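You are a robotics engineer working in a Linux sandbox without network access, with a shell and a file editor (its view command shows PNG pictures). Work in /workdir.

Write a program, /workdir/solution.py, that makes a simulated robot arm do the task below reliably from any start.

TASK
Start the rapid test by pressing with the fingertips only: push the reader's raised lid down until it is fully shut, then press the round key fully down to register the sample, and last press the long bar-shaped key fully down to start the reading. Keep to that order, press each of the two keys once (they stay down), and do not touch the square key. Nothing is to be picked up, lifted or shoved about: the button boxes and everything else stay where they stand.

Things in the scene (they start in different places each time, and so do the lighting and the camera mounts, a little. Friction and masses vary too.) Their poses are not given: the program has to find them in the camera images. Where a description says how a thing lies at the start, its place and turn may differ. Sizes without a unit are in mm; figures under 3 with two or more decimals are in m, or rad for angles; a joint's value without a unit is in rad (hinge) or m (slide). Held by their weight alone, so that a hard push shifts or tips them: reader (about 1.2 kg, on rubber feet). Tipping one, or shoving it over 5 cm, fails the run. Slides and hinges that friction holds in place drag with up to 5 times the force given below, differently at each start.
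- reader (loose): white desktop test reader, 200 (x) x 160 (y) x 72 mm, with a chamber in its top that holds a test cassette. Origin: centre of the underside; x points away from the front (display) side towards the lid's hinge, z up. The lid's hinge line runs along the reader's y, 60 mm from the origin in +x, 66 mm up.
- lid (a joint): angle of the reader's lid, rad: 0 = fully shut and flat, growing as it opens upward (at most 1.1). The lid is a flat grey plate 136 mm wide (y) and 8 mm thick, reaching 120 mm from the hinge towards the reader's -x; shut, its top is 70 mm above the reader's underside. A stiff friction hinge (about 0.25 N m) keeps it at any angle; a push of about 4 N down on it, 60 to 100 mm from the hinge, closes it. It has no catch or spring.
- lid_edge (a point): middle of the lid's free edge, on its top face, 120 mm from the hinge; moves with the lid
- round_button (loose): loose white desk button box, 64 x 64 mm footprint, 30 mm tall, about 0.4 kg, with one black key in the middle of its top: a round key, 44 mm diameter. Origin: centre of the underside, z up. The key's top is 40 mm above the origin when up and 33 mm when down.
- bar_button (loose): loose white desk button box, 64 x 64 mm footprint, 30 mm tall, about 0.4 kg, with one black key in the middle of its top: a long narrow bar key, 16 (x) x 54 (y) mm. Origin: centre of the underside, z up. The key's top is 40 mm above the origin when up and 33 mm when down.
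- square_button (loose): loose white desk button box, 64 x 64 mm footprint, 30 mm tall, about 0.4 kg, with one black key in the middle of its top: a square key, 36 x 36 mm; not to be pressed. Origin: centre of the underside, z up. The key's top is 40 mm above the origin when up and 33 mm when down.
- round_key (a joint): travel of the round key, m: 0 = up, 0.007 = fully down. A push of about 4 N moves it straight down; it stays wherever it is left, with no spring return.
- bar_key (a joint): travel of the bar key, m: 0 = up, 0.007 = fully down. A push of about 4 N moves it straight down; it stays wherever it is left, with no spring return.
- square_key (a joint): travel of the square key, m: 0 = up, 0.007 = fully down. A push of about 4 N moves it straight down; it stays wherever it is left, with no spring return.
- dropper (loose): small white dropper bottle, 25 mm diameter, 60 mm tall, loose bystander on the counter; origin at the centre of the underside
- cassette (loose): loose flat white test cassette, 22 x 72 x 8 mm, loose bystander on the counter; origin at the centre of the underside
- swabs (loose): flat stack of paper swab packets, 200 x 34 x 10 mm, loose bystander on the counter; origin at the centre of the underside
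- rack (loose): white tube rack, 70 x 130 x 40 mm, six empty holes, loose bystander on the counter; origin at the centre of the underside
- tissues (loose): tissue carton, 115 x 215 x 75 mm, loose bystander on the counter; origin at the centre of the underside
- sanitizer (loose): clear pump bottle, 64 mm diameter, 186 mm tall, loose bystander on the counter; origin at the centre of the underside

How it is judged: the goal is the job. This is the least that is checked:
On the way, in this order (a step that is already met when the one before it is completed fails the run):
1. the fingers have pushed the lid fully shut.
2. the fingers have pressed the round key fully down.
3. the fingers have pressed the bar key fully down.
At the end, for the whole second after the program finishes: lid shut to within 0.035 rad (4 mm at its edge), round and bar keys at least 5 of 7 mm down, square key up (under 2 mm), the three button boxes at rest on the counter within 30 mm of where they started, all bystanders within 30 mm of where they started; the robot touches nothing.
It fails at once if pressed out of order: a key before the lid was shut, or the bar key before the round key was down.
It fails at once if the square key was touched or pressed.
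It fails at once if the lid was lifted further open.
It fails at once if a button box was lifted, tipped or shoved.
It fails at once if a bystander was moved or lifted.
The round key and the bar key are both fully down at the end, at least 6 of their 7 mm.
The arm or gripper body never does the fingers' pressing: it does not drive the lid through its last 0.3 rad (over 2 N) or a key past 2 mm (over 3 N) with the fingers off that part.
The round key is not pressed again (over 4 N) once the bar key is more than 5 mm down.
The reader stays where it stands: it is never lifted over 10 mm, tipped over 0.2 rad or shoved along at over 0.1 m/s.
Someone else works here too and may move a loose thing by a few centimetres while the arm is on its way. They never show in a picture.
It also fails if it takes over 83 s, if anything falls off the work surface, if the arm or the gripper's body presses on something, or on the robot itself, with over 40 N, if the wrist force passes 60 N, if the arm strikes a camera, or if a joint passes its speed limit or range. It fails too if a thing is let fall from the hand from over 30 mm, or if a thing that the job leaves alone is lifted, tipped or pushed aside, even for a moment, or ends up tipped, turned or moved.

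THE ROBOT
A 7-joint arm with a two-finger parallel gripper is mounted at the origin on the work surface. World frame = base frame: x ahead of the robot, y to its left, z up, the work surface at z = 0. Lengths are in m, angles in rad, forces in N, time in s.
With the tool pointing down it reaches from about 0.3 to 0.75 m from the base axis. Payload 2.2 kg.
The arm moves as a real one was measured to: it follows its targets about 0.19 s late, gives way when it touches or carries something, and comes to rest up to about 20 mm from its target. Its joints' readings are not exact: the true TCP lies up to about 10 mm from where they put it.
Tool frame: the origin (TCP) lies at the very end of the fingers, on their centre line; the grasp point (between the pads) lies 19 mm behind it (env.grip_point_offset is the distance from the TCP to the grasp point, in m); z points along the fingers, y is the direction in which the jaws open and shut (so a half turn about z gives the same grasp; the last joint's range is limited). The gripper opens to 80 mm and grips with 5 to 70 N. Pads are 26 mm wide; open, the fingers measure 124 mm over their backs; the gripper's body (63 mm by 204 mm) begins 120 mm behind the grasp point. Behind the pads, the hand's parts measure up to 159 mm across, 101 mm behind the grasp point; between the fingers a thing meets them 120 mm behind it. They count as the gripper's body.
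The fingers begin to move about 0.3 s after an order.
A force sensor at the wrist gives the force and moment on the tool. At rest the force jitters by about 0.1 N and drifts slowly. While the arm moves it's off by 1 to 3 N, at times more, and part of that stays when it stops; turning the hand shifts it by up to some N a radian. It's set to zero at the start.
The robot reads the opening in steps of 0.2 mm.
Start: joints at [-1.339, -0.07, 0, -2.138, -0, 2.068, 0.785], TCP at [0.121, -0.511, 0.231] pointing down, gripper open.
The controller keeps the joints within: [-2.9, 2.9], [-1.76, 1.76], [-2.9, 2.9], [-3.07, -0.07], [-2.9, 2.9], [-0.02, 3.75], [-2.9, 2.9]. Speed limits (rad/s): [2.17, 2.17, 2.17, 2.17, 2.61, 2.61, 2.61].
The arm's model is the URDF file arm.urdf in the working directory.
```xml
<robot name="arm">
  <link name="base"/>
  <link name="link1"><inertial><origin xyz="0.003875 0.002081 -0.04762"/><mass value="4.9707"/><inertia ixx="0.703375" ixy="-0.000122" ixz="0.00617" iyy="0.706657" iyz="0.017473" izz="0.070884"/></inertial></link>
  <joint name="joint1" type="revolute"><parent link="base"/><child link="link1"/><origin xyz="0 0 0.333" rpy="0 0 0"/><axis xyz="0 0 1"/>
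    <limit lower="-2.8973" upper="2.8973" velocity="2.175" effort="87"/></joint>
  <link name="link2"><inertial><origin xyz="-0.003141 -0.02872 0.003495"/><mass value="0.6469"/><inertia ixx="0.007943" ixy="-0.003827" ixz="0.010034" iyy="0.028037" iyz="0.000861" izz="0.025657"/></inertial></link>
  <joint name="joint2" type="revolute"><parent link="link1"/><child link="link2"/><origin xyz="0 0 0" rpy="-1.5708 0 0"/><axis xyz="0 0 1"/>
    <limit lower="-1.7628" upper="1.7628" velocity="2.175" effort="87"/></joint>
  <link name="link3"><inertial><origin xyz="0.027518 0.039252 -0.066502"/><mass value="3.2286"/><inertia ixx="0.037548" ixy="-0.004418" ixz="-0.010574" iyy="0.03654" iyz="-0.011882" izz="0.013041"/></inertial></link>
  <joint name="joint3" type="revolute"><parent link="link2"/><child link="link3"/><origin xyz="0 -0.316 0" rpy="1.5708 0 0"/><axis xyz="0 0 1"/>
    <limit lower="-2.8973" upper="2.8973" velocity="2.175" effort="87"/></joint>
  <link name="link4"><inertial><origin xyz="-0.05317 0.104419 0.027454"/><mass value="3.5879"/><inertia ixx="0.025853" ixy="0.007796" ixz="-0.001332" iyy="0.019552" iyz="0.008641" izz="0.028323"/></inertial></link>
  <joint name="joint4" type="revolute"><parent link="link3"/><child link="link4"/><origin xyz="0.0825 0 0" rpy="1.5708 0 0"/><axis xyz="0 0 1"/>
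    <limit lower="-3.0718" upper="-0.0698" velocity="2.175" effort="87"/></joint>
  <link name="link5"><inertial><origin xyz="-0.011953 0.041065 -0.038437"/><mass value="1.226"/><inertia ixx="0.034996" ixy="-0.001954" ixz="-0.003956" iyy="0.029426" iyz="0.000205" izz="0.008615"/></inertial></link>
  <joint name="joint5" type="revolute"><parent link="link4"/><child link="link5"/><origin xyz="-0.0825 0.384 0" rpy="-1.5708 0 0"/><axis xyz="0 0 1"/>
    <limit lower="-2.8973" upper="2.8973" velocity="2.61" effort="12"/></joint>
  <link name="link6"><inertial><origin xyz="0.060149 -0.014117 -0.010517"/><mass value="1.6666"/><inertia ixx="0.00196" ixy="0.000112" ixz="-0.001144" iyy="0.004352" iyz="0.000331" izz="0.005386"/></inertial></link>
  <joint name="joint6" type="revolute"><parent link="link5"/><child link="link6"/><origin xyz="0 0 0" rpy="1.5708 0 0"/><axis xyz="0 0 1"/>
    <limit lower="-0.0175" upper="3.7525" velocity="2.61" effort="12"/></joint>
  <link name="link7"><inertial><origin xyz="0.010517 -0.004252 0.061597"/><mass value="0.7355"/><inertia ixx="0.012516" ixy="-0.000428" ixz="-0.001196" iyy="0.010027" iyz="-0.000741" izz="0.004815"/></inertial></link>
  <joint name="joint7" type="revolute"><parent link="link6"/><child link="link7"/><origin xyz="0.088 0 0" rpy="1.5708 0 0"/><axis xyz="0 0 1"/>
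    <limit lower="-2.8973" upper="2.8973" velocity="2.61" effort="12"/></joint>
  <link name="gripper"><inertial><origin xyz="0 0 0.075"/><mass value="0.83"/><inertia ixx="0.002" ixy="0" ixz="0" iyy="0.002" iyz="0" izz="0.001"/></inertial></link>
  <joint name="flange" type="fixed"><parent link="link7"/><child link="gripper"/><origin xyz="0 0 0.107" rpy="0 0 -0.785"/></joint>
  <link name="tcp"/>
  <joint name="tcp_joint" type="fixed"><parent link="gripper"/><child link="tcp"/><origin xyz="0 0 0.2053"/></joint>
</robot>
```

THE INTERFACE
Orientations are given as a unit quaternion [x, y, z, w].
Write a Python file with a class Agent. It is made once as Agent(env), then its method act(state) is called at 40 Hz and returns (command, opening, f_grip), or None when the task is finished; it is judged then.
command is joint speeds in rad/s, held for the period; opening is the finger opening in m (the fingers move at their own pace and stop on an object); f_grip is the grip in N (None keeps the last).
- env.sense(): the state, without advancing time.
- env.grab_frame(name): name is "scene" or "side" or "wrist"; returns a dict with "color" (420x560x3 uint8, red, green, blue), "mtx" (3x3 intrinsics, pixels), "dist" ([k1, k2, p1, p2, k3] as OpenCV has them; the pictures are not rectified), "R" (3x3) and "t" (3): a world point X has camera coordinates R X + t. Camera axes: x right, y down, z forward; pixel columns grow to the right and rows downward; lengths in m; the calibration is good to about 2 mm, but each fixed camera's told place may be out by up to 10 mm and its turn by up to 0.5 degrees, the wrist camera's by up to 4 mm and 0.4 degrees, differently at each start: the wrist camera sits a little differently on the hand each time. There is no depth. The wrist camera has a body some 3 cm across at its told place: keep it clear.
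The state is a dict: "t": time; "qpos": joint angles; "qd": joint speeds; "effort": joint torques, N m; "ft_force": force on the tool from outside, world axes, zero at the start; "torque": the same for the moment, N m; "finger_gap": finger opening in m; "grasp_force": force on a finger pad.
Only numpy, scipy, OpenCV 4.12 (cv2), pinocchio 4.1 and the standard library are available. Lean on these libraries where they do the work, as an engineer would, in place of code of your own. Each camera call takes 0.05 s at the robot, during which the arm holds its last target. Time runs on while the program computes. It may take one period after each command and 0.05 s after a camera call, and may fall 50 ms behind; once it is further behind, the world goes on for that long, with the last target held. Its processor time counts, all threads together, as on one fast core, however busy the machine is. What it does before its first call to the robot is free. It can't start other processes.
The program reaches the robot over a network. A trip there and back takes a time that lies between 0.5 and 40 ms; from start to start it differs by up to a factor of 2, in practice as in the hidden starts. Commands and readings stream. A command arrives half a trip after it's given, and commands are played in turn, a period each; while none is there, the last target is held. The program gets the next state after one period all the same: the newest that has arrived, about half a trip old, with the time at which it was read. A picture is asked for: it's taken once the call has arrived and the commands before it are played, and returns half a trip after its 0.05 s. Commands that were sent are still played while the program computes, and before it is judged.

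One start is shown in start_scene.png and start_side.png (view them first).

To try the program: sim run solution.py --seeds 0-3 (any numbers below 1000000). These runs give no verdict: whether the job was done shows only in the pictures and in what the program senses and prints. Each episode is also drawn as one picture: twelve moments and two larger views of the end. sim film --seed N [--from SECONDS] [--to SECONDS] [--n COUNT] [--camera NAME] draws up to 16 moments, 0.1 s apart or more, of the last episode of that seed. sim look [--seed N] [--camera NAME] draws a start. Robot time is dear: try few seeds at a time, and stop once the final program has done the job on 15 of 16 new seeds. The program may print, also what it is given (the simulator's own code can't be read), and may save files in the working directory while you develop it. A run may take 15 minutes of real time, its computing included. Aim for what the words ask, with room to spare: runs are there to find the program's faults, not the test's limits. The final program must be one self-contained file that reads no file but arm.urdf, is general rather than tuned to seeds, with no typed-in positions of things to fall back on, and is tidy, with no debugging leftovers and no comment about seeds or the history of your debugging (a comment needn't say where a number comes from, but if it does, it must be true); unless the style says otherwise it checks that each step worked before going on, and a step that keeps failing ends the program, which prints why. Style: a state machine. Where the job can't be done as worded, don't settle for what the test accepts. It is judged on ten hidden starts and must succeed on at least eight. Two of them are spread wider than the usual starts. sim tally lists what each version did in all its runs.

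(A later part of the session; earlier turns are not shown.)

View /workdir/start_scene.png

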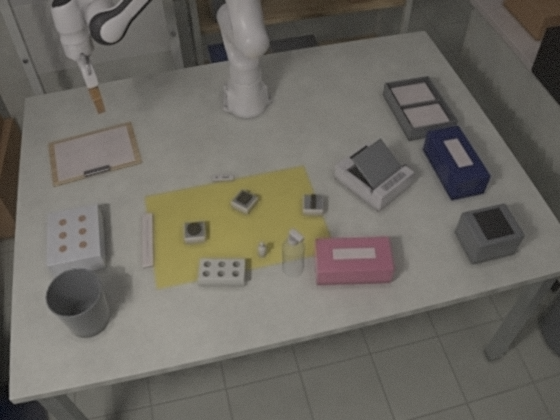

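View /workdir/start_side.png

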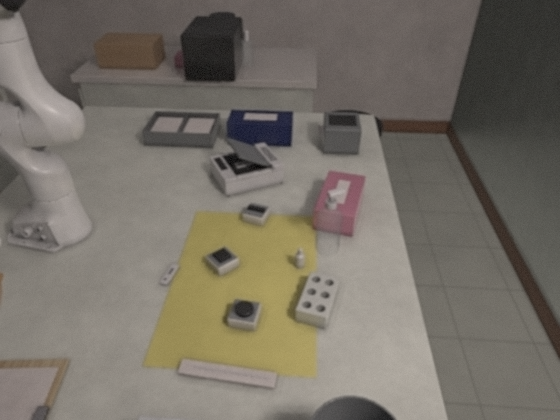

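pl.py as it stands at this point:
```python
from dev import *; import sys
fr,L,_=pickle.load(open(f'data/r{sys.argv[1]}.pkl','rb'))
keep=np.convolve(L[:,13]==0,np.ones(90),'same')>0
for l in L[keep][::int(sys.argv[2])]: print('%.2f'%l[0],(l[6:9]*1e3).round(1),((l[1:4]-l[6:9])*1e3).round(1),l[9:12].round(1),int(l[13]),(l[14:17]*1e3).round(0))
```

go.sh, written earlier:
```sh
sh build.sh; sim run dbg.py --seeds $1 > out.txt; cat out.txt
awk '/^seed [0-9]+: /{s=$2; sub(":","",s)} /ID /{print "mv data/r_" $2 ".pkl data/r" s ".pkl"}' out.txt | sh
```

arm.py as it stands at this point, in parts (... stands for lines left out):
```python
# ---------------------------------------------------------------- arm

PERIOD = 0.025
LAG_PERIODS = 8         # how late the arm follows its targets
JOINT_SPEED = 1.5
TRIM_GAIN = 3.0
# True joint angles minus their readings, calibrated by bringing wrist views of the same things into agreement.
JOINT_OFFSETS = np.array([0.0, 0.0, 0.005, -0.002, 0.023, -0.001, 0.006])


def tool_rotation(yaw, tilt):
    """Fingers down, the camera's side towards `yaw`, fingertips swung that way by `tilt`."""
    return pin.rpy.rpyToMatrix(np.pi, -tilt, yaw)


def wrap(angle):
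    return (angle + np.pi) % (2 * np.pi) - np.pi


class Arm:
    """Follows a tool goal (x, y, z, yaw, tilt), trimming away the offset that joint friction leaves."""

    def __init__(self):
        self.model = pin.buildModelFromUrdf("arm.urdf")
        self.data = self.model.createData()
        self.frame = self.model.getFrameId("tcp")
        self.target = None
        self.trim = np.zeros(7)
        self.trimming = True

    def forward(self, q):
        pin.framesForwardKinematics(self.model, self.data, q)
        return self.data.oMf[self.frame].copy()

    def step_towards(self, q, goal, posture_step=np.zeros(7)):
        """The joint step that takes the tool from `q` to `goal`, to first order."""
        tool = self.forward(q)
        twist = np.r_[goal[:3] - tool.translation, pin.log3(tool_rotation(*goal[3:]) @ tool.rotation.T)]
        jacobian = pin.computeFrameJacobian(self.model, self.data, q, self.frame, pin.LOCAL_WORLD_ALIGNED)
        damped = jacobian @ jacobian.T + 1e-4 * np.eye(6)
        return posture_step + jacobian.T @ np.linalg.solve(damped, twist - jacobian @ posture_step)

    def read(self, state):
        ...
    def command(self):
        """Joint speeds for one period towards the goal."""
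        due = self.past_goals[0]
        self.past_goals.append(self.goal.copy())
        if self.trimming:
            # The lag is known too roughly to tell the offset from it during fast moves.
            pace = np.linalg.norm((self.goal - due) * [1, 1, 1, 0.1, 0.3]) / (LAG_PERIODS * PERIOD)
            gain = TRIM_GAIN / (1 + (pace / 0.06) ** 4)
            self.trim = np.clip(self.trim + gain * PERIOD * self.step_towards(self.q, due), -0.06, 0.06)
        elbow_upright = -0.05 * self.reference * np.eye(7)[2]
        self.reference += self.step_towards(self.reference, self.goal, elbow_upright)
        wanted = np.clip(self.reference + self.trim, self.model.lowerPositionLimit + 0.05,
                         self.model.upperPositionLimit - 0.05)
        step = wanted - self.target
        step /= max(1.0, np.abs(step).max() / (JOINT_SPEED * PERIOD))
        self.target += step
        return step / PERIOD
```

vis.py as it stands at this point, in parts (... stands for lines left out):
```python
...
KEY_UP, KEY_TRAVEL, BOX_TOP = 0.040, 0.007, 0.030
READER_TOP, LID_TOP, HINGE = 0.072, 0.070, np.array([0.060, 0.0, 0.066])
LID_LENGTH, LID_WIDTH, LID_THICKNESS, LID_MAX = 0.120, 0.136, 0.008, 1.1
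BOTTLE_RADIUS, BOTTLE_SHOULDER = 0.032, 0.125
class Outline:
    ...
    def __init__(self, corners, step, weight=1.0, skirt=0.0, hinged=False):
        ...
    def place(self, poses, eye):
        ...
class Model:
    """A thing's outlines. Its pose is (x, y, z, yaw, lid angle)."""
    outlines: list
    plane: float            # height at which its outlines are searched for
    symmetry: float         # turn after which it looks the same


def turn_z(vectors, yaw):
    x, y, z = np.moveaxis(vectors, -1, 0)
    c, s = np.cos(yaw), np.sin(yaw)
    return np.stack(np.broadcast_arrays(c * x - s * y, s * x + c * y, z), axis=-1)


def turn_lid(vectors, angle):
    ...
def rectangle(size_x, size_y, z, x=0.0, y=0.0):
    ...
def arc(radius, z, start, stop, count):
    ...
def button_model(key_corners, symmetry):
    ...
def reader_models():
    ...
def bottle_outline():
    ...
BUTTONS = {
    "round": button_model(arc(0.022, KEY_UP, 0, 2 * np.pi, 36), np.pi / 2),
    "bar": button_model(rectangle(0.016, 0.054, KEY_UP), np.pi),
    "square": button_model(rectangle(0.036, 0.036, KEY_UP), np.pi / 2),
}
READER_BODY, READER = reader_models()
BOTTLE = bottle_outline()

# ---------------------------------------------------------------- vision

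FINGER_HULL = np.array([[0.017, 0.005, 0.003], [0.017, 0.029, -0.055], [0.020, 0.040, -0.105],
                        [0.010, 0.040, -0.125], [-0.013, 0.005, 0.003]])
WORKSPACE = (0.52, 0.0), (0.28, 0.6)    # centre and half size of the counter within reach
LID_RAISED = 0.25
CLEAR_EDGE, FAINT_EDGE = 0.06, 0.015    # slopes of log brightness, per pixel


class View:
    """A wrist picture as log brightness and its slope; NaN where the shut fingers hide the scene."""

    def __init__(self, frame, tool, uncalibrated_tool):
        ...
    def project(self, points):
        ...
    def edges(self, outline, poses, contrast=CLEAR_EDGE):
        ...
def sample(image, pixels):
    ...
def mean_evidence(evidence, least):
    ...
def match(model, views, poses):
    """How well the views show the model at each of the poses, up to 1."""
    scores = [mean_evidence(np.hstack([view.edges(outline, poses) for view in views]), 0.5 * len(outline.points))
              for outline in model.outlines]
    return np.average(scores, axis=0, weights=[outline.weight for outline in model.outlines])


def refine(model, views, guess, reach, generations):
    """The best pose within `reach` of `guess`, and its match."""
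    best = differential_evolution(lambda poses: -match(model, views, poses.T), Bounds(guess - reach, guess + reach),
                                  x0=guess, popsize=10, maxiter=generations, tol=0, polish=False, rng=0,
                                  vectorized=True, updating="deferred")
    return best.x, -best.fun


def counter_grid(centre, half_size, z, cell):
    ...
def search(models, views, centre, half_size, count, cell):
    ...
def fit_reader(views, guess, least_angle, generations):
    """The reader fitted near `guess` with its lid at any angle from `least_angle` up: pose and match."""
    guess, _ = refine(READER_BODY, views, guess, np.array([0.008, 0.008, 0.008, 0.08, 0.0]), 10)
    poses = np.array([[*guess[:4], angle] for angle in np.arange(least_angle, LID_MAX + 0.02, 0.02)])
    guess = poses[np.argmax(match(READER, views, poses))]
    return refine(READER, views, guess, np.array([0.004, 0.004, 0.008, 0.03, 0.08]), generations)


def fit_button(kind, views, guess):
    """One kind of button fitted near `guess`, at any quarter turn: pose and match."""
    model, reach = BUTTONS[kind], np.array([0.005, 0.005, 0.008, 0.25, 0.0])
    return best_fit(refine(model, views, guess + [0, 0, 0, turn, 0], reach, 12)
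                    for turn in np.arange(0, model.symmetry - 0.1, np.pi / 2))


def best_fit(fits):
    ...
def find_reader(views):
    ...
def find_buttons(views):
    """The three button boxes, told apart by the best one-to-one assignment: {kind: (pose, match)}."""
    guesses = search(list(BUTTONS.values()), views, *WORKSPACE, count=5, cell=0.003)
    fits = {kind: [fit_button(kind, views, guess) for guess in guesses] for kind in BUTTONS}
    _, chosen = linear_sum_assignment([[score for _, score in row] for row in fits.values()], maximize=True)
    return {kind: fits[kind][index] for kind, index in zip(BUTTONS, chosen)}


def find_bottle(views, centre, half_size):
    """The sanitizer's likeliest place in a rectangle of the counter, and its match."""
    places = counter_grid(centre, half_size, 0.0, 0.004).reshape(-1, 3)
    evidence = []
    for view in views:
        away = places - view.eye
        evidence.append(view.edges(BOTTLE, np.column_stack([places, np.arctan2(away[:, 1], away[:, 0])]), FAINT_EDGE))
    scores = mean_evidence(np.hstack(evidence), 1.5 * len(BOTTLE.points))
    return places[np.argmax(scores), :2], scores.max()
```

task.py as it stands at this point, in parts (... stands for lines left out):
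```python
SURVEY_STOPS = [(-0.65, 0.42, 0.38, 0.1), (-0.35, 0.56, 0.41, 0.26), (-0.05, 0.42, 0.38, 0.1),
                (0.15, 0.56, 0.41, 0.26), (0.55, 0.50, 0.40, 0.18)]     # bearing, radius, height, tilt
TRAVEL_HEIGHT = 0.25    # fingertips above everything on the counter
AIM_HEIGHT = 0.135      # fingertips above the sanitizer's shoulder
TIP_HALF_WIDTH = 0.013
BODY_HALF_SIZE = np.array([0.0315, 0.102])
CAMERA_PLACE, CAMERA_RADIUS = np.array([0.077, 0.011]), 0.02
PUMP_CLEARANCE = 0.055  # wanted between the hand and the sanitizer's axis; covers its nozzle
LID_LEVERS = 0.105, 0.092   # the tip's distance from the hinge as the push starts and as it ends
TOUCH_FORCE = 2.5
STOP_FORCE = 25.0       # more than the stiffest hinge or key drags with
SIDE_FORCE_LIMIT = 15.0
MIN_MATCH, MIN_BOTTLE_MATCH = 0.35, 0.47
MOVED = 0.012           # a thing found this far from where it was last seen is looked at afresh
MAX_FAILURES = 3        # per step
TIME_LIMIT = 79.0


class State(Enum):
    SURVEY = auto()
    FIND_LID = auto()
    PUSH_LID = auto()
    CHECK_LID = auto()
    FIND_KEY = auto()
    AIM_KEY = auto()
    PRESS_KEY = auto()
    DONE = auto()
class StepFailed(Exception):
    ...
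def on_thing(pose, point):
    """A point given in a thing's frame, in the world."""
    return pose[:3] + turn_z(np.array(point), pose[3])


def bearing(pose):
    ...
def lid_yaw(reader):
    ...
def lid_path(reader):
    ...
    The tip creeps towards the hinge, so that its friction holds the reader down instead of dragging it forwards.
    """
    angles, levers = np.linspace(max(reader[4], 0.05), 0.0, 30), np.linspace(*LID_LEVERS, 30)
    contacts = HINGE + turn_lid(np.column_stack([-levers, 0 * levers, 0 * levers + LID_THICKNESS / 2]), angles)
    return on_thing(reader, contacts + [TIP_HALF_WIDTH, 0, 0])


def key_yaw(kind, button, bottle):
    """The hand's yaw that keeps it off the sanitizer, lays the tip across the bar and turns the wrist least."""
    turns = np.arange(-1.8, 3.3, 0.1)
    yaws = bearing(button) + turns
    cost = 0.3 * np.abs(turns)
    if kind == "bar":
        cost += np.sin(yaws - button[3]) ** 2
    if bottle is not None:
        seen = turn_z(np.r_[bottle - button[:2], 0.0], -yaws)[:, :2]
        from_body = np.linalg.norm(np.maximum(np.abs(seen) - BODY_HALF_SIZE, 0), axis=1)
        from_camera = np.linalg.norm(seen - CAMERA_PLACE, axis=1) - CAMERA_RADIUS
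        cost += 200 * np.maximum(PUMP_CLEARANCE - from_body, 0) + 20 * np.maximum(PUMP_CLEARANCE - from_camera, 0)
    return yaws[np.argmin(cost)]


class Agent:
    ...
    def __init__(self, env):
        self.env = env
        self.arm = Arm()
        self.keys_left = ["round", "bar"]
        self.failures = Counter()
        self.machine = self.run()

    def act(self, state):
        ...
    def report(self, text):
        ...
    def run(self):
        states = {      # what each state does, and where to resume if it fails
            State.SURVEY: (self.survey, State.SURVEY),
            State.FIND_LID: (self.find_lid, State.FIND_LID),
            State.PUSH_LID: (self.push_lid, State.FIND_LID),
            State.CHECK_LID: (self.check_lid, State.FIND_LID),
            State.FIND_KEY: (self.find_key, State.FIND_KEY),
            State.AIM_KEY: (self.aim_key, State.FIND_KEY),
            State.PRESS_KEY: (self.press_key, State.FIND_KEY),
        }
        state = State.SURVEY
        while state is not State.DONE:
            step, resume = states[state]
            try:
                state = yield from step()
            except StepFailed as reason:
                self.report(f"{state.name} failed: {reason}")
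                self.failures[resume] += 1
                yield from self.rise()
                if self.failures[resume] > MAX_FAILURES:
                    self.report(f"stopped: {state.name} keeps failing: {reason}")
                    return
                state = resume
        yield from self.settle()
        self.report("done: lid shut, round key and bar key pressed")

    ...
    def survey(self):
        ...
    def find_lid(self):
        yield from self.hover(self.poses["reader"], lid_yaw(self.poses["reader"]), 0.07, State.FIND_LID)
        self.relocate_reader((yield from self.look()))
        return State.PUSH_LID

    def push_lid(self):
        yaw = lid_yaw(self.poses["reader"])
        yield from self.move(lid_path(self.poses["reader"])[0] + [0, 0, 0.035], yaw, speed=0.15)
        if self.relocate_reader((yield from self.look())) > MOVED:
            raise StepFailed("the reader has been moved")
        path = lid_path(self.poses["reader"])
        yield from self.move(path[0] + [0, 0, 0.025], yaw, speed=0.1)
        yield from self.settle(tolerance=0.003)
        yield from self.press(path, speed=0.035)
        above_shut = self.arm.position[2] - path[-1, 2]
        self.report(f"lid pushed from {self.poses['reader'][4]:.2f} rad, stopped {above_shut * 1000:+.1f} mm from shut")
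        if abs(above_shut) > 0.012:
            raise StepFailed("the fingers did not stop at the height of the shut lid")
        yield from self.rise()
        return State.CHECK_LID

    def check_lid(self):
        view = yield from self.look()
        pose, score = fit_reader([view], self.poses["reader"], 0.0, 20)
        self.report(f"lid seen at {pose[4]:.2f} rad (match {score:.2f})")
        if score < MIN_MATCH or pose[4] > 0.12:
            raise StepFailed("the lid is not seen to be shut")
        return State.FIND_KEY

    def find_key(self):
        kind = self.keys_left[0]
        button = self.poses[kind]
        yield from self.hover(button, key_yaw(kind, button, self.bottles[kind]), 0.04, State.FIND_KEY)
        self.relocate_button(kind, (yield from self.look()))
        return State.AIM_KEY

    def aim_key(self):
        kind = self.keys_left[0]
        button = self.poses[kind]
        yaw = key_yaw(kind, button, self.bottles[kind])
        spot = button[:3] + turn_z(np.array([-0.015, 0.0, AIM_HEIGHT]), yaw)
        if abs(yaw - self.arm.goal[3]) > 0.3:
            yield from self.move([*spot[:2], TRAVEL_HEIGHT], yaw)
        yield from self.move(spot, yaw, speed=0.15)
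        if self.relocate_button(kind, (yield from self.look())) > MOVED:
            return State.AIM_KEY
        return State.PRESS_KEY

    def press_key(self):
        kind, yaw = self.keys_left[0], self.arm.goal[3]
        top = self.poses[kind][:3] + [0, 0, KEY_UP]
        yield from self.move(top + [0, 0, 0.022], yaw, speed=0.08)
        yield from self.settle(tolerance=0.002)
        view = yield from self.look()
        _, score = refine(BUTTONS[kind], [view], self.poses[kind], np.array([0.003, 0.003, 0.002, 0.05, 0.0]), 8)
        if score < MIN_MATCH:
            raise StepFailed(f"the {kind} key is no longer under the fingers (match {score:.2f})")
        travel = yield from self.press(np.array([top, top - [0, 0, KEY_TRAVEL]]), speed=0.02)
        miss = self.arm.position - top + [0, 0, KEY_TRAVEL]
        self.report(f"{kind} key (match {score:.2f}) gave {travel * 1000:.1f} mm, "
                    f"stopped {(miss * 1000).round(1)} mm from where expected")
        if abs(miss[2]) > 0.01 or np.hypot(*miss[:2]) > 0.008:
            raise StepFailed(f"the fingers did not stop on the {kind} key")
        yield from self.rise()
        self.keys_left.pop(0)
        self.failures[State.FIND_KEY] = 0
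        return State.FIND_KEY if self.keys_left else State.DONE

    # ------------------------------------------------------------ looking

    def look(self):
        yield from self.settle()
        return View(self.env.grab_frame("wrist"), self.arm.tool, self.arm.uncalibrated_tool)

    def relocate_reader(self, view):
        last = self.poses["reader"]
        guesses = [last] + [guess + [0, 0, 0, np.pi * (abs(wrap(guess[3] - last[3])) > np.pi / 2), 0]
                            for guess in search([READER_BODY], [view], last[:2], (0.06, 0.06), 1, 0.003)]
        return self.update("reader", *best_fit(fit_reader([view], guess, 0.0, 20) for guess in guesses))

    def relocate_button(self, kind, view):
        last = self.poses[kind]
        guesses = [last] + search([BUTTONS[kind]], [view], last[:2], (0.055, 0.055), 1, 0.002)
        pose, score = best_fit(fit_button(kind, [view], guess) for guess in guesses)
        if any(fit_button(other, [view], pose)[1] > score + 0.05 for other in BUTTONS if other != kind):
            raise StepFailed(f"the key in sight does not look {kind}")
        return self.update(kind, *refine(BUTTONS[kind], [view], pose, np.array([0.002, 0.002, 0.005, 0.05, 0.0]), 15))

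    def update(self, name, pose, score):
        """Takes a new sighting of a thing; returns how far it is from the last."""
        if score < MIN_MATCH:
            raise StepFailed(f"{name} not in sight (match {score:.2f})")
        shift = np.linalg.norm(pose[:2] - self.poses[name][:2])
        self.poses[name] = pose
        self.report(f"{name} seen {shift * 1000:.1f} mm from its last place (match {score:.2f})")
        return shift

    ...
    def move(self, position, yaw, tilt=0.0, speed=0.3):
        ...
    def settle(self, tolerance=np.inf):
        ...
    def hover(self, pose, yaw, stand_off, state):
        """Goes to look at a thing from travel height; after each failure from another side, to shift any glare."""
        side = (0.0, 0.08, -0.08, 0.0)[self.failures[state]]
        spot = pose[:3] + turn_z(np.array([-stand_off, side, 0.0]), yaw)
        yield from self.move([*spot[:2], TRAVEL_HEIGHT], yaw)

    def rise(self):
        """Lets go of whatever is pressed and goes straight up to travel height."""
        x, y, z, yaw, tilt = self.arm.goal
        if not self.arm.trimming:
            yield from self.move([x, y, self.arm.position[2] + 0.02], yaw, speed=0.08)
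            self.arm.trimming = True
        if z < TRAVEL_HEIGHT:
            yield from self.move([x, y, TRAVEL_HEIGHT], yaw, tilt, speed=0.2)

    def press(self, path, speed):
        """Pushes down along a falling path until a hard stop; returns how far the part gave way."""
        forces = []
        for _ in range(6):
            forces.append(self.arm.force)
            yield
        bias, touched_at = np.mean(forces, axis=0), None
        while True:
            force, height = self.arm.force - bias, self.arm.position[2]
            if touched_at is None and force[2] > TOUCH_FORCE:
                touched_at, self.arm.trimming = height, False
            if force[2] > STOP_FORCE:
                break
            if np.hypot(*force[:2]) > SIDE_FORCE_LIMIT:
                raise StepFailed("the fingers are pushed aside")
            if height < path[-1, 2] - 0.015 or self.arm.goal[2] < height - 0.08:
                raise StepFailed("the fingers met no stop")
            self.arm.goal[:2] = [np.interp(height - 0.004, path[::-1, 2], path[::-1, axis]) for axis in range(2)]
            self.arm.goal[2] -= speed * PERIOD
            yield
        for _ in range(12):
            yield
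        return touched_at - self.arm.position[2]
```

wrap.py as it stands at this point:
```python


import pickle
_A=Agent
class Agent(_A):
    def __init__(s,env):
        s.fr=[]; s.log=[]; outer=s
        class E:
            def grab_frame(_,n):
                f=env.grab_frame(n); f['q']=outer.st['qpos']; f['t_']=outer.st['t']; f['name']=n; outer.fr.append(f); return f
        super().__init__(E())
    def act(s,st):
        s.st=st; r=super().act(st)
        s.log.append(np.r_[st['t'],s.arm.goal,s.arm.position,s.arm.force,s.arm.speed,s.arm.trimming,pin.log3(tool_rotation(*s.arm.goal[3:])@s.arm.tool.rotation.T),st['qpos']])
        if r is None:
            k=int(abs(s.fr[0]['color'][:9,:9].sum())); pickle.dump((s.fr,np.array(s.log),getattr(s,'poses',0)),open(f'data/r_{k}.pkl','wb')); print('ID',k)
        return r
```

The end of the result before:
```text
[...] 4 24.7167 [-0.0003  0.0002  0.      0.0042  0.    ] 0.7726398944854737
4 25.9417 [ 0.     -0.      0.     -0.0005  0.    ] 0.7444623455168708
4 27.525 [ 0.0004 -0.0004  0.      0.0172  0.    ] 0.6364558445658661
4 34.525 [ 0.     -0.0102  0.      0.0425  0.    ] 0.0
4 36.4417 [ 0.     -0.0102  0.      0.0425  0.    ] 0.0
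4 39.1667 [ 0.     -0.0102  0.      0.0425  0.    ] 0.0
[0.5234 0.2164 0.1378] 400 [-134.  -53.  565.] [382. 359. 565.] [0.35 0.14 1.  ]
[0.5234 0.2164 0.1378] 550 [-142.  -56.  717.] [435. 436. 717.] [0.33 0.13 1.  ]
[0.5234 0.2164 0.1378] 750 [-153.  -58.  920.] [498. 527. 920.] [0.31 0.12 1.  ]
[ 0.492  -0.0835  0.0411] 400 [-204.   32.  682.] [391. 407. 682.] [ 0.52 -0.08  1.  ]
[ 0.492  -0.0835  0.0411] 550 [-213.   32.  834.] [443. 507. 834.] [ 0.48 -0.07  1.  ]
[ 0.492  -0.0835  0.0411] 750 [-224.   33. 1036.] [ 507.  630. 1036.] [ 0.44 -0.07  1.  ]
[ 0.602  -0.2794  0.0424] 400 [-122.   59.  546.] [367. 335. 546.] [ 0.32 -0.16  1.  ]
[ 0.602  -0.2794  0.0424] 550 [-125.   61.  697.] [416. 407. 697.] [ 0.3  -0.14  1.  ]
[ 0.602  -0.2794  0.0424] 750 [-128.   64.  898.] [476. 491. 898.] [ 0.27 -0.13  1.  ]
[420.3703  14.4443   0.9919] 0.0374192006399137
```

```bash
cd /workdir; python3 - <<'E'
def sub(fn,pairs):
    s=open(fn).read()
    for a,b in pairs:
        assert s.count(a)>=1,a
        s=s.replace(a,b)
    open(fn,'w').write(s)
sub('arm.py',[
('''-0.001, 0.006])
''','''-0.001, 0.006])
# The controller's springs at the joints and at the flange, checked against the torque readings at rest.
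JOINT_STIFFNESS = np.diag([40.0, 30.0, 50.0, 25.0, 35.0, 25.0, 10.0])
FLANGE_STIFFNESS = np.diag([400.0, 400.0, 400.0, 15.0, 15.0, 15.0])
'''),
('''    """Follows a tool goal (x, y, z, yaw, tilt), trimming away the offset that joint friction leaves."""''',
'''    """Follows a tool goal (x, y, z, yaw, tilt).

    In free space it trims away the offset that joint friction leaves. While pressing, the goal sinks
    below the fingertips and the arm's springs turn the difference into a force straight down.
    """'''),
('''        self.frame = self.model.getFrameId("tcp")
''','''        self.tcp, self.flange = self.model.getFrameId("tcp"), self.model.getFrameId("gripper")
'''),
("self.trimming = True","self.pressing = False"),
("oMf[self.frame]","oMf[self.tcp]"),
('''    def step_towards(''','''    def jacobian(self, q, frame):
        return pin.computeFrameJacobian(self.model, self.data, q, frame, pin.LOCAL_WORLD_ALIGNED).copy()

    def lean(self):
        """How far sideways the goal must go, per unit of height, for the force at the TCP to stay vertical."""
        flange, tcp = self.jacobian(self.q, self.flange), self.jacobian(self.q, self.tcp)[:3]
        give = tcp @ np.linalg.solve(flange.T @ FLANGE_STIFFNESS @ flange + JOINT_STIFFNESS, tcp[2])
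        return give[:2] / give[2]

    def step_towards('''),
("        jacobian = pin.computeFrameJacobian(self.model, self.data, q, self.frame, pin.LOCAL_WORLD_ALIGNED)\n","        jacobian = self.jacobian(q, self.tcp)\n"),
('''        due = self.past_goals[0]
''','''        goal, due = self.goal.copy(), self.past_goals[0]
'''),
('''        if self.trimming:
''','''        if self.pressing:
            goal[:2] += self.lean() * min(goal[2] - self.position[2] + 0.003, 0.0)
        else:
'''),
("(self.goal - due)","(goal - due)"),
("self.reference, self.goal, elbow","self.reference, goal, elbow"),
])
sub('vis.py',[
('''    best = differential_evolution(lambda poses: -match(model, views, poses.T), Bounds(guess - reach, guess + reach),
                                  x0=guess,''','''    low, high = guess - reach, guess + reach
    low[2], high[2] = -HEIGHT_SLACK, HEIGHT_SLACK
    best = differential_evolution(lambda poses: -match(model, views, poses.T), Bounds(low, high),
                                  x0=guess,'''),
('''def refine(model, views, guess, reach, generations):
    """The best pose within `reach` of `guess`, and its match."""
''','''def refine(model, views, guess, generations, shift, turn, swing=0.0):
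    """The best pose within a `shift`, a `turn` and a `swing` of the lid from `guess`, and its match."""
    reach = np.array([shift, shift, 0.0, turn, swing])
'''),
("guess, np.array([0.008, 0.008, 0.008, 0.08, 0.0]), 10)","guess, 10, shift=0.008, turn=0.08)"),
("guess, np.array([0.004, 0.004, 0.008, 0.03, 0.08]), generations)","guess, generations, shift=0.004, turn=0.03, swing=0.08)"),
('''    model, reach = BUTTONS[kind], np.array([0.005, 0.005, 0.008, 0.25, 0.0])
''','''    model = BUTTONS[kind]
'''),
("0], reach, 12)","0], 12, shift=0.005, turn=0.25)"),
("LID_RAISED = 0.25\n","LID_RAISED = 0.25\nHEIGHT_SLACK = 0.005                    # a fit's freedom in z, which absorbs the camera's error in height\n"),
])
sub('task.py',[
("return pose[:3] + turn_z(np.array(point), pose[3])","return [*pose[:2], 0.0] + turn_z(np.array(point), pose[3])"),
("SIDE_FORCE_LIMIT = 15.0","FORCE_LIMIT, SIDE_FORCE_LIMIT = 38.0, 15.0"),
("def key_yaw(kind, button, bottle):\n    \"\"\"The hand's yaw that keeps it off the sanitizer, lays the tip across the bar and turns the wrist least.\"\"\"",
 "def key_yaw(kind, button, bottle, failed_yaws):\n    \"\"\"The hand's yaw that keeps it off the sanitizer, lays the tip across the bar and turns the wrist least.\n\n    Yaws that have failed are avoided, since another one moves the camera out of any glare.\n    \"\"\""),
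("cost = 0.3 * np.abs(turns)","cost = 0.3 * np.abs(turns) + sum(2.0 * (np.abs(yaws - failed) < 0.8) for failed in failed_yaws)"),
("self.bottles[kind])","self.bottles[kind], self.failed_yaws)"),
("        self.failures = Counter()\n","        self.failures = Counter()\n        self.failed_yaws = []\n"),
("                self.failures[resume] += 1\n","                self.failures[resume] += 1\n                if state in (State.AIM_KEY, State.PRESS_KEY):\n                    self.failed_yaws.append(self.arm.goal[3])\n"),
("        self.failures[State.FIND_KEY] = 0\n","        self.failures[State.FIND_KEY], self.failed_yaws = 0, []\n"),
("abs(above_shut) > 0.012","abs(above_shut) > 0.005"),
('''        self.relocate_button(kind, (yield from self.look()))
        return State.AIM_KEY''','''        view = yield from self.look()
        pose, score = refind_button(kind, view, button)
        if any(fit_button(other, [view], pose)[1] > score for other in BUTTONS if other != kind):
            raise StepFailed(f"the key in sight does not look like the {kind} key")
        self.update(kind, pose, score)
        return State.AIM_KEY'''),
("spot = button[:3] + turn_z(np.array([-0.015, 0.0, AIM_HEIGHT]), yaw)","spot = on_thing([*button[:3], yaw], [-0.015, 0.0, AIM_HEIGHT])"),
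('''        if self.relocate_button(kind, (yield from self.look())) > MOVED:
            return State.AIM_KEY
''','''        view = yield from self.look()
        if self.update(kind, *refind_button(kind, view, button)) > MOVED:
            yield from self.rise()
            return State.FIND_KEY
'''),
("top = self.poses[kind][:3] + [0, 0, KEY_UP]","top = on_thing(self.poses[kind], [0.0, 0.0, KEY_UP])"),
('''        _, score = refine(BUTTONS[kind], [view], self.poses[kind], np.array([0.003, 0.003, 0.002, 0.05, 0.0]), 8)
        if score < MIN_MATCH:
            raise StepFailed(f"the {kind} key is no longer under the fingers (match {score:.2f})")
''','''        if self.update(kind, *refind_button(kind, view, self.poses[kind])) > MOVED:
            raise StepFailed(f"the {kind} key is no longer under the fingers")
'''),
('''        self.report(f"{kind} key (match {score:.2f}) gave {travel * 1000:.1f} mm, "
                    f"stopped {(miss * 1000).round(1)} mm from where expected")
        if abs(miss[2]) > 0.01 or np.hypot(*miss[:2]) > 0.008:
            raise StepFailed(f"the fingers did not stop on the {kind} key")
''','''        self.report(f"{kind} key gave {travel * 1000:.1f} mm, stopped {(miss * 1000).round(1)} mm from fully down")
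        if np.hypot(*miss[:2]) > 0.012 or (travel < KEY_TRAVEL - 0.001 and abs(miss[2]) > 0.002):
            raise StepFailed(f"the {kind} key did not go fully down under the fingers")
'''),
("self.relocate_reader((yield from self.look()))\n        return","view = yield from self.look()\n        self.update(\"reader\", *refind_reader(view, self.poses[\"reader\"]))\n        return"),
("        if self.relocate_reader((yield from self.look())) > MOVED:","        view = yield from self.look()\n        if self.update(\"reader\", *refind_reader(view, self.poses[\"reader\"])) > MOVED:"),
('''        spot = pose[:3] + turn_z(np.array([-stand_off, side, 0.0]), yaw)
        yield from self.move([*spot[:2], TRAVEL_HEIGHT], yaw)''','''        yield from self.move(on_thing([*pose[:3], yaw], [-stand_off, side, TRAVEL_HEIGHT]), yaw)'''),
("if not self.arm.trimming:","if self.arm.pressing:"),("self.arm.trimming = True","self.arm.pressing = False"),
("self.arm.trimming = height, False","self.arm.pressing = height, True"),
('''            if force[2] > STOP_FORCE:
                break
            if np.hypot(*force[:2]) > SIDE_FORCE_LIMIT:
                raise StepFailed("the fingers are pushed aside")
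''','''            if force[2] > STOP_FORCE and height < path[-1, 2] + 0.008:
                break
            if force[2] > FORCE_LIMIT or np.hypot(*force[:2]) > SIDE_FORCE_LIMIT:
                raise StepFailed(f"the fingers are blocked, with {force.round(1)} N")
'''),
("height < path[-1, 2] - 0.015 or self.arm.goal[2] < height - 0.08","height < path[-1, 2] - 0.01 or self.arm.goal[2] < height - 0.09"),
])
s=open('task.py').read(); a=s.index('    def relocate_reader'); b=s.index('    def update('); open('task.py','w').write(s[:a]+s[b:])
sub('vis.py',[('def find_bottle','''def refind_reader(view, last):
    """The reader, which may have been moved a little since it was seen at `last`: pose and match."""
    guesses = search([READER_BODY], [view], last[:2], REFIND_REACH, count=1, cell=0.003)
    for guess in guesses:       # its markings look much the same after a half turn
        guess[3] = last[3] + wrap(2 * (guess[3] - last[3])) / 2
    return best_fit(fit_reader([view], guess, 0.0, 20) for guess in [last] + guesses)


def refind_button(kind, view, last):
    """A button box, which may have been moved a little since it was seen at `last`: pose and match."""
    guesses = search([BUTTONS[kind]], [view], last[:2], REFIND_REACH, count=1, cell=0.002)
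    pose, _ = best_fit(fit_button(kind, [view], guess) for guess in [last] + guesses)
    return refine(BUTTONS[kind], [view], pose, 15, shift=0.002, turn=0.05)


def find_bottle'''),("LID_RAISED = 0.25\n","REFIND_REACH = (0.06, 0.06)\nLID_RAISED = 0.25\n"),
("def turn_z(","def wrap(angle):\n    return (angle + np.pi) % (2 * np.pi) - np.pi\n\n\ndef turn_z(")])
sub('arm.py',[("def wrap(angle):\n    return (angle + np.pi) % (2 * np.pi) - np.pi\n\n\n","")])
sub('wrap.py',[("s.arm.trimming","not s.arm.pressing"),("    def act(s,st):","""    def press_key(s):
        k=s.keys_left[0]; r=yield from super().press_key()
        v=yield from s.look(); p,sc=refine(BUTTONS[k],[v],s.poses[k],25,.012,.2); print('   after',((p-s.poses[k])*1e3).round(1),round(sc,2))
        return r
    def act(s,st):""")])
E
sh go.sh 4-6;  python3 pl.py 4 8; python3 pl.py 6 8 | head -40
```

```text
seed 4: ran (47.33 s, 2.89 s of it while the program computed)
  peaks (forces smoothed over 0.04 s; joint_speed as a share of its limit): {'wrist_N': 27.19, 'joint_speed': 0.46}
  printed:
      9.9 s  found reader at [0.533 0.216] (match 0.81), round at [ 0.493 -0.083] (match 0.77), bar at [ 0.607 -0.281] (match 0.72), square at [ 0.641 -0.152] (match 0.70)
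     13.8 s  reader seen 0.3 mm from its last place (match 0.90)
     15.4 s  reader seen 0.6 mm from its last place (match 0.74)
     20.6 s  lid pushed from 0.66 rad, stopped -0.3 mm from shut
     22.5 s  lid seen at -0.02 rad (match 0.85)
     24.9 s  round seen 1.4 mm from its last place (match 0.77)
     26.1 s  round seen 0.8 mm from its last place (match 0.77)
     27.7 s  round seen 1.0 mm from its last place (match 0.75)
     31.4 s  round key gave 8.5 mm, stopped [-0.2 -0.4 -0.6] mm from fully down
       after [-0.9  0.7 -4.1 -8.5  0. ] 0.76
     34.9 s  bar seen 1.1 mm from its last place (match 0.77)
     36.8 s  bar seen 0.6 mm from its last place (match 0.78)
     39.5 s  bar seen 0.5 mm from its last place (match 0.74)
     43.6 s  bar key gave 9.3 mm, stopped [-1.1  0.3 -0.6] mm from fully down
       after [ 1.3 -0.7 -1.9  5.2  0. ] 0.8
     46.0 s  done: lid shut, round key and bar key pressed
    ID 23821
seed 5: ran (46.07 s, 2.91 s of it while the program computed)
  peaks (forces smoothed over 0.04 s; joint_speed as a share of its limit): {'wrist_N': 27.13, 'joint_speed': 0.55}
  printed:
      9.9 s  found reader at [0.573 0.205] (match 0.84), round at [0.688 0.026] (match 0.85), bar at [ 0.478 -0.199] (match 0.71), square at [ 0.642 -0.106] (match 0.78)
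     13.6 s  reader seen 2.6 mm from its last place (match 0.86)
     15.1 s  reader seen 0.8 mm from its last place (match 0.71)
     19.9 s  lid pushed from 0.53 rad, stopped -0.1 mm from shut
     21.8 s  lid seen at 0.04 rad (match 0.81)
     23.1 s  round seen 3.3 mm from its last place (match 0.83)
     24.8 s  round seen 0.7 mm from its last place (match 0.81)
     27.4 s  round seen 0.5 mm from its last place (match 0.83)
     31.5 s  round key gave 8.7 mm, stopped [-2.1 -0.2  0.1] mm from fully down
       after [ 1.4 -0.6 -2.8 18.9  0. ] 0.91
     35.7 s  bar seen 0.8 mm from its last place (match 0.83)
     36.9 s  bar seen 0.4 mm from its last place (match 0.85)
     38.5 s  bar seen 0.8 mm from its last place (match 0.79)
     42.4 s  bar key gave 9.0 mm, stopped [-0.4 -0.2 -1. ] mm from fully down
       after [-0.7  0.  -4.4 -4.5  0. ] 0.91
     44.8 s  done: lid shut, round key and bar key pressed
    ID 32296
seed 6: ran (46.79 s, 2.83 s of it while the program computed)
  peaks (forces smoothed over 0.04 s; joint_speed as a share of its limit): {'wrist_N': 26.39, 'joint_speed': 0.38}
  printed:
      9.9 s  found reader at [0.538 0.238] (match 0.82), round at [0.624 0.083] (match 0.87), bar at [ 0.438 -0.35 ] (match 0.70), square at [ 0.392 -0.229] (match 0.81)
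     13.4 s  reader seen 1.6 mm from its last place (match 0.92)
     14.8 s  reader seen 1.1 mm from its last place (match 0.76)
     20.3 s  lid pushed from 0.78 rad, stopped -0.2 mm from shut
     22.2 s  lid seen at 0.04 rad (match 0.82)
     23.3 s  round seen 0.9 mm from its last place (match 0.92)
     24.6 s  round seen 0.5 mm from its last place (match 0.88)
     27.3 s  round seen 0.4 mm from its last place (match 0.85)
     31.3 s  round key gave 8.8 mm, stopped [-2.4 -0.3 -0.2] mm from fully down
       after [-1.3  0.1 -8.  19.6  0. ] 0.87
     36.3 s  bar seen 1.5 mm from its last place (match 0.74)
     37.5 s  bar seen 0.6 mm from its last place (match 0.81)
     39.2 s  bar seen 0.5 mm from its last place (match 0.56)
     43.1 s  bar key gave 9.1 mm, stopped [-0.4  0.2 -1. ] mm from fully down
       after [-0.9  0.  -1.6 13.1  0. ] 0.8
     45.5 s  done: lid shut, round key and bar key pressed
    ID 25826
seed 4 drawn, picture: /workdir/pics/film_18_4.png
seed 5 drawn, picture: /workdir/pics/film_18_5.png
seed 6 drawn, picture: /workdir/pics/film_18_6.png
3 run
16.39 [528.3 219.  158.6] [-2.2  0.1  0.3] [ 3.  -1.5  0.1] 1 [ 4. -6. -4.]
16.59 [527.6 218.7 157.8] [-1.5  0.4  0.2] [ 3.2 -2.   0. ] 1 [ 5. -7. -4.]
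16.79 [526.3 218.1 156.5] [-0.1  1.  -5.5] [ 2.8 -1.4  0.7] 1 [  6. -10.  -4.]
16.99 [524.3 217.2 152.1] [ 1.8  1.8 -8.1] [ 3.  -1.5  0.5] 1 [  6. -10.  -4.]
17.19 [523.6 217.  146.4] [ 2.5  2.1 -9.4] [ 3.1 -1.3  0.6] 1 [ 4. -4. -4.]
17.39 [523.9 217.  139.4] [ 2.2  2.1 -9.4] [ 3.1 -1.7  0.8] 1 [ 2.  1. -4.]
17.59 [526.8 217.5 134.5] [ -2.3   2.3 -11.5] [ 3.7 -2.   3.5] 0 [-0.  7. -3.]
17.79 [526.4 217.3 129.7] [ -4.1   3.4 -13.7] [ 3.9 -1.1  4. ] 0 [-2. 12. -3.]
17.99 [523.9 217.7 123.4] [ -4.    4.1 -14.3] [ 3.8 -1.   3.5] 0 [-3. 13. -5.]
18.19 [520.8 218.8 116.4] [ -3.1   4.  -14.4] [ 3.2 -1.1  3.6] 0 [-4. 13. -7.]
18.39 [518.1 219.6 109.3] [ -2.    3.8 -14.3] [ 2.8 -1.5  3.7] 0 [-5. 12. -7.]
18.59 [515.9 220.3 102.3] [ -0.9   3.7 -14.2] [ 2.1 -0.8  3.3] 0 [-5. 11. -7.]
18.79 [514.1 220.8  95.2] [  0.2   3.5 -14.1] [ 2.2 -0.7  3.5] 0 [-5.  9. -7.]
18.99 [512.7 221.2  88.1] [  1.4   3.1 -14. ] [ 2.4 -0.5  4.3] 0 [-5.  8. -7.]
19.19 [511.7 221.6  81. ] [  2.8   2.6 -13.9] [ 1.8 -0.1  3.7] 0 [-5.  7. -7.]
19.39 [511.3 221.6  73.8] [  4.    2.3 -13.8] [1.4 0.1 4.1] 0 [-4.  6. -7.]
19.59 [511.4 221.7  71. ] [  3.9   2.2 -17.9] [-1.  -1.1 11. ] 0 [-4.  6. -6.]
19.79 [511.4 221.7  70.6] [  3.9   2.2 -24.5] [-2.3 -1.4 16.6] 0 [-5.  7. -6.]
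19.99 [511.3 221.7  70.2] [  4.    2.2 -31.2] [-2.4 -1.8 20.6] 0 [-7. 11. -6.]
20.19 [511.2 221.6  69.9] [  4.1   2.2 -37.9] [-2.9 -1.6 24.2] 0 [-10.  19.  -6.]
20.39 [511.2 221.6  69.7] [  4.2   2.2 -39.4] [-2.8 -1.7 26.9] 0 [-14.  28.  -6.]
20.59 [511.1 221.6  69.7] [  4.2   2.2 -38.6] [-2.6 -1.7 26.5] 0 [-16.  32.  -6.]
20.79 [511.2 221.6  69.9] [  4.1   2.2 -22.3] [-2.9 -1.6 23.3] 0 [-16.  33.  -6.]
20.99 [511.5 221.7  71. ] [3.8 2.1 1.4] [-1.9 -1.6 11.2] 0 [-16.  32.  -6.]
21.19 [513.8 222.8  73.4] [ 1.5  1.  15.5] [ 2.8 -1.3 -0.7] 0 [-14.  27.  -6.]
21.39 [518.4 224.9  80.9] [-3.1 -1.1 24.6] [ 2.8 -1.4  0.4] 1 [-13.  24.  -6.]
21.59 [519.6 225.7  94.6] [-4.3 -1.8 63.6] [ 1.9 -1.8 -0.7] 1 [-8. 12. -6.]
21.79 [521.6 227.1 142.4] [-6.3 -3.2 75. ] [ 2.5 -1.5 -0.6] 1 [-7.  6. -7.]
21.99 [521.5 227.5 208.3] [-6.2 -3.7 41.2] [ 2.6 -1.4  2.6] 1 [-12.  11.  -7.]
22.19 [519.6 227.  248.5] [-4.3 -3.2  1.5] [ 3.7 -0.7  1.5] 1 [-16.  20.  -8.]
28.01 [494.5 -83.4  62.5] [-2.2  0.2 -3.5] [ 3.8 -1.5  0.2] 1 [ 0.  3. -0.]
28.21 [493.6 -83.3  60.8] [-1.3  0.1 -5.8] [ 3.6 -1.3  0.1] 1 [-0.  0. -0.]
28.41 [492.6 -83.3  56.6] [-0.4  0.1 -5.6] [ 4.1 -1.4  0.9] 1 [-1. -4.  0.]
28.61 [493.2 -83.5  51.4] [-0.9  0.4 -4.4] [ 3.7 -1.1  0.5] 1 [-0. -3.  0.]
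28.81 [493.2 -83.6  46.5] [-0.9  0.4 -3.5] [ 4.1 -1.2 -0.1] 1 [ 0. -2. -0.]
29.01 [492.6 -83.6  42.5] [-0.3  0.4 -3.5] [ 3.8 -1.1  0. ] 1 [ 1. -1. -0.]
29.21 [492.5 -83.6  40.9] [-0.2  0.4 -5.9] [ 2.3 -0.9  4.9] 0 [ 1.  0. -0.]
29.41 [492.6 -83.5  40.6] [-0.3  0.4 -9.6] [ 1.4 -1.1  9.2] 0 [ 1.  2. -0.]
29.61 [492.6 -83.6  40.4] [ -0.3   0.4 -13.4] [ 0.7 -0.7 12.2] 0 [ 2.  4. -0.]
29.81 [492.4 -83.6  39.2] [ -0.1   0.4 -16.2] [ 1.7 -1.2 12. ] 0 [ 3. 10.  0.]
30.01 [492.3 -83.5  37.7] [ -0.    0.4 -18.7] [ 2.2 -1.4 12.6] 0 [ 4. 16. -0.]
30.21 [492.2 -83.5  36.3] [  0.1   0.4 -21.3] [ 3.1 -1.  11.9] 0 [ 5. 22. -0.]
30.41 [492.2 -83.5  34.7] [  0.1   0.3 -23.7] [ 3.5 -0.9 11.6] 0 [ 6. 28. -0.]
30.61 [492.2 -83.5  32.9] [  0.1   0.4 -25.9] [ 1.5 -0.6 17.9] 0 [ 7. 32. -0.]
30.81 [492.2 -83.5  32.7] [  0.1   0.4 -29.7] [ 0.4 -0.6 21.9] 0 [ 7. 33. -0.]
31.01 [492.2 -83.5  32.5] [  0.1   0.4 -33.5] [-0.1 -0.2 24.3] 0 [ 8. 36. -0.]
31.21 [492.2 -83.5  32.4] [  0.1   0.3 -34.9] [-0.  -0.3 26.6] 0 [ 9. 42. -0.]
31.41 [492.1 -83.5  32.4] [  0.2   0.4 -34.7] [ 0.1 -0.3 26.4] 0 [ 9. 45. -0.]
31.61 [492.3 -83.5  32.6] [  0.    0.4 -19.9] [ 0.  -0.4 23.6] 0 [ 9. 46. -0.]
31.81 [492.6 -83.5  33.5] [-0.3  0.4  3.7] [ 0.8 -0.7 10.3] 0 [ 9. 45. -0.]
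32.01 [492.9 -83.7  36.2] [-0.6  0.5 16. ] [ 4.1 -1.6 -0. ] 0 [ 6. 30.  0.]
32.21 [496.4 -84.2  42.2] [-4.1  1.  27.8] [ 4.1 -1.5 -0.1] 1 [ 5. 23.  0.]
32.41 [496.6 -83.6  58.1] [-4.3  0.5 62.3] [ 4.3 -1.3 -1.7] 1 [ 1. 10. -0.]
32.61 [499.2 -82.7 104.9] [-6.9 -0.4 77.1] [ 1.9 -2.6  0.1] 1 [-4.  5. -1.]
32.81 [500.2 -81.4 171.1] [-7.9 -1.8 61.2] [ 4.2 -1.2  1.2] 1 [-8. 10. -4.]
33.01 [498.3 -79.9 227.4] [-6.  -3.3 22.6] [ 3.1 -2.7  0.8] 1 [-10.  19.  -7.]
39.85 [ 606.7 -281.1   60.4] [-1.   0.3 -0.9] [ 1.2 -0.9  0.1] 1 [-1. -1. -0.]
40.05 [ 606.7 -281.2   60.4] [-1.   0.3 -4.9] [ 1.1 -0.8 -0. ] 1 [-1. -0. -0.]
40.25 [ 606.6 -281.1   60.3] [-0.9  0.2 -8.8] [ 1.5 -0.7 -0. ] 1 [-1. -1. -0.]
40.45 [ 604.5 -280.2   56.9] [ 1.2 -0.7 -9.4] [ 1.1 -0.9  0.6] 1 [-4. -6.  0.]
40.65 [ 601.5 -278.8   50. ] [ 4.2 -2.  -6.5] [ 1.5 -0.2 -0.3] 1 [ -8. -16.  -0.]
40.85 [ 602.2 -279.4   43.6] [ 3.5 -1.5 -4.1] [ 1.1 -0.9 -0.3] 1 [ -6. -14.   0.]
41.05 [ 603.8 -280.1   41.7] [ 1.9 -0.7 -6.2] [-0.5 -0.   4. ] 0 [-4. -8.  0.]
41.25 [ 604.3 -280.4   41.3] [ 1.4 -0.4 -9.8] [-0.8  0.   7.1] 0 [-2. -5.  0.]
41.45 [ 604.7 -280.6   41. ] [  1.   -0.2 -13.5] [-1.4  0.3 10.1] 0 [-1. -3.  0.]
41.65 [ 605.  -280.8   40.7] [  0.7  -0.1 -17.2] [-1.7  0.8 12.2] 0 [-0. -1.  0.]
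41.85 [ 604.9 -280.7   39. ] [  0.8  -0.1 -19.5] [-1.2  0.6 12.2] 0 [2. 3. 0.]
42.05 [ 604.8 -280.7   36.8] [  0.9  -0.1 -21.3] [-0.7  0.  12.1] 0 [4. 7. 0.]
42.25 [ 604.7 -280.7   34.9] [  1.   -0.2 -23.4] [ 0.2 -0.5 12.2] 0 [ 6. 11.  0.]
42.45 [ 604.8 -280.6   33.4] [  0.9  -0.2 -25.9] [-0.8  0.3 15.3] 0 [ 7. 14.  0.]
42.65 [ 604.8 -280.7   33.2] [  0.9  -0.2 -29.7] [-1.2  0.3 17.9] 0 [ 8. 15.  0.]
42.85 [ 604.7 -280.7   32.9] [  0.9  -0.2 -33.4] [-1.8  0.7 20.9] 0 [ 8. 16.  0.]
43.05 [ 604.7 -280.6   32.7] [  1.   -0.2 -37.2] [-2.   1.1 22.7] 0 [ 9. 18.  0.]
43.25 [ 604.6 -280.6   32.5] [  1.1  -0.2 -41. ] [-2.2  0.9 24.3] 0 [11. 22.  0.]
43.45 [ 604.6 -280.6   32.4] [  1.1  -0.2 -41.9] [-2.4  1.1 26.2] 0 [13. 26.  0.]
43.65 [ 604.6 -280.6   32.4] [  1.1  -0.2 -41. ] [-2.2  0.9 25.9] 0 [14. 28.  0.]
43.85 [ 604.7 -280.7   32.7] [  1.   -0.2 -25.2] [-1.9  0.9 22.7] 0 [14. 28.  0.]
44.05 [ 605.  -280.8   33.6] [ 0.7 -0.1 -1.2] [-2.   1.2 12.9] 0 [14. 29.  0.]
44.25 [ 605.1 -280.8   35.7] [ 0.6 -0.1 14.9] [ 0.8 -1.1 -1. ] 0 [11. 23.  0.]
44.45 [ 608.3 -282.    41.9] [-2.6  1.2 19.8] [ 1.1 -1.3  0.1] 1 [10. 21. -0.]
44.65 [ 609.9 -282.5   52.3] [-4.2  1.7 53.6] [ 1.7 -1.6 -1.7] 1 [ 6. 14. -0.]
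44.85 [ 612.  -282.8   91. ] [-6.4  1.9 75.7] [-0.2  0.6 -2.8] 1 [ 2. 10. -1.]
45.05 [ 612.9 -281.9  156.2] [-7.2  1.  65.8] [-1.  0.  1.] 1 [-0. 13. -2.]
45.25 [ 611.1 -280.   217.8] [-5.4 -0.8 31.8] [ 0.8 -0.4  1.4] 1 [-1. 18. -4.]
45.45 [ 610.4 -279.1  249.1] [-4.7 -1.7  0.9] [ 0.7 -1.   1.6] 1 [-0. 22. -5.]
15.80 [542.  237.8 167.8] [-2.2  0.9  0.1] [-5.9 -3.   0.1] 1 [10. -5. -2.]
16.00 [540.2 237.  165.9] [-0.4  1.7  2. ] [-5.9 -2.7  0.1] 1 [11. -9. -3.]
16.20 [539.9 236.9 165.3] [-0.1  1.8 -3.4] [-5.9 -2.9  0.4] 1 [11. -9. -2.]
16.40 [540.4 237.1 161.8] [-0.6  1.6 -7. ] [-5.5 -2.7  0.4] 1 [ 8. -3. -3.]
16.60 [539.4 236.7 156. ] [ 0.4  2.  -8.2] [-5.5 -2.8 -0.2] 1 [ 6.  2. -3.]
16.80 [537.8 236.6 150.6] [ 2.   2.1 -9.8] [-6.  -2.4  0.3] 1 [ 3.  3. -1.]
17.00 [539.5 237.5 147. ] [  0.3   1.2 -13.2] [-5.3 -2.7  2.5] 0 [-1.  9.  1.]
17.20 [541.2 238.1 144.1] [ -3.5   0.2 -17.2] [-4.5 -2.4  5.9] 0 [-6. 18.  2.]
17.40 [541.9 238.4 141.1] [ -6.3  -0.6 -21.3] [-4.3 -1.2  7.2] 0 [-9. 26.  2.]
17.60 [539.4 237.4 135.1] [ -7.4  -0.6 -22.3] [-4.8 -1.9  7.7] 0 [-11.  27.   3.]
17.80 [535.  235.9 127.6] [ -6.8  -0.  -21.8] [-5.  -1.2  7.8] 0 [-11.  24.   4.]
18.00 [529.8 234.6 119.9] [ -4.8   0.5 -21.1] [-6.3 -1.2  7.6] 0 [-11.  20.   4.]
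18.20 [525.6 233.6 112.9] [ -2.8   1.  -21.1] [-5.8 -1.3  7.2] 0 [-11.  19.   4.]
18.40 [522.5 232.8 106.9] [ -1.2   1.4 -22. ] [-5.2 -0.9  7.2] 0 [-13.  20.   3.]
18.60 [519.8 232.2 100.2] [  0.3   1.7 -22.3] [-5.2 -0.4  6.5] 0 [-13.  20.   3.]
18.80 [517.6 231.6  92.9] [  1.8   2.2 -22. ] [-6.3  0.1  7.5] 0 [-12.  18.   3.]
19.00 [515.9 231.1  85.6] [  3.3   2.6 -21.7] [-7.1 -0.8  7. ] 0 [-12.  16.   2.]
19.20 [514.8 230.7  78.4] [  4.7   3.1 -21.6] [-7.6 -0.5  6.7] 0 [-11.  15.   2.]
19.40 [514.3 230.4  71.5] [  5.6   3.5 -21.7] [-7.5 -0.9  7. ] 0 [-10.  13.   2.]
19.60 [514.4 230.5  70.7] [  5.6   3.3 -27.9] [-9.6 -1.9 15. ] 0 [-10.  14.   2.]
19.80 [514.4 230.5  70.2] [  5.6   3.4 -34.4] [-11.   -2.4  20.6] 0 [-11.  16.   2.]
20.00 [514.3 230.4  69.9] [  5.7   3.5 -40.2] [-11.3  -2.2  25. ] 0 [-13.  21.   2.]
20.20 [514.2 230.4  69.8] [  5.7   3.4 -40.1] [-11.2  -2.4  25.7] 0 [-17.  29.   2.]
20.40 [514.2 230.5  69.8] [  5.7   3.4 -35.4] [-11.4  -2.2  25.6] 0 [-17.  31.   2.]
20.60 [514.4 230.6  70.3] [  5.6   3.3 -15.2] [-11.3  -2.5  19.6] 0 [-18.  32.   2.]
20.80 [514.7 230.7  71.8] [5.2 3.2 6.8] [-7.8 -2.5  2.3] 0 [-17.  29.   2.]
21.00 [518.7 232.6  76.3] [ 1.2  1.3 13.5] [-6.3 -2.5 -0.2] 0 [-15.  25.   2.]
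21.20 [522.9 234.5  84. ] [-3.  -0.7 32.3] [-6.  -2.5 -0.9] 1 [-14.  22.   2.]
21.40 [523.7 235.2 104.5] [-3.8 -1.3 69.2] [-5.4 -2.5 -1.7] 1 [-9.  9.  2.]
21.60 [525.5 236.5 160.3] [-5.6 -2.6 68.8] [-5.7 -4.6 -0.5] 1 [-9.  7.  1.]
21.80 [524.4 236.4 223.8] [-4.5 -2.5 26.2] [-4.7 -0.3  2.1] 1 [-14.  14.  -0.]
22.00 [522.6 235.7 252.6] [-2.7 -1.8 -2.6] [-6.1 -1.7  1.1] 1 [-17.  20.  -1.]
27.67 [625.6  83.2  60.4] [-0.7 -0.3 -1.4] [-5.5 -1.9  0.2] 1 [-1. -1.  2.]
27.87 [625.6  83.2  60.4] [-0.6 -0.4 -5.4] [-5.6 -1.9  0.1] 1 [-1. -1.  1.]
28.07 [625.4  83.2  60. ] [-0.5 -0.3 -9. ] [-5.6 -1.8  0.2] 1 [-1. -2.  2.]
28.27 [623.7  82.9  55.9] [ 1.3 -0.  -8.9] [-5.3 -1.7  0.3] 1 [ 0. -8.  2.]
28.47 [620.7  82.5  48.9] [ 4.2  0.4 -5.9] [-5.7 -1.8  0.5] 1 [  2. -19.   1.]
28.67 [621.9  82.5  42.9] [ 3.   0.3 -3.9] [-5.6 -2.2 -0.2] 1 [  2. -14.   1.]
28.87 [622.9  82.6  41.4] [ 2.   0.2 -6.4] [-7.6 -2.1  4.9] 0 [  1. -10.   1.]
29.07 [623.   82.6  41. ] [  1.9   0.2 -10. ] [-8.6 -2.1  7.3] 0 [ 1. -9.  1.]
```

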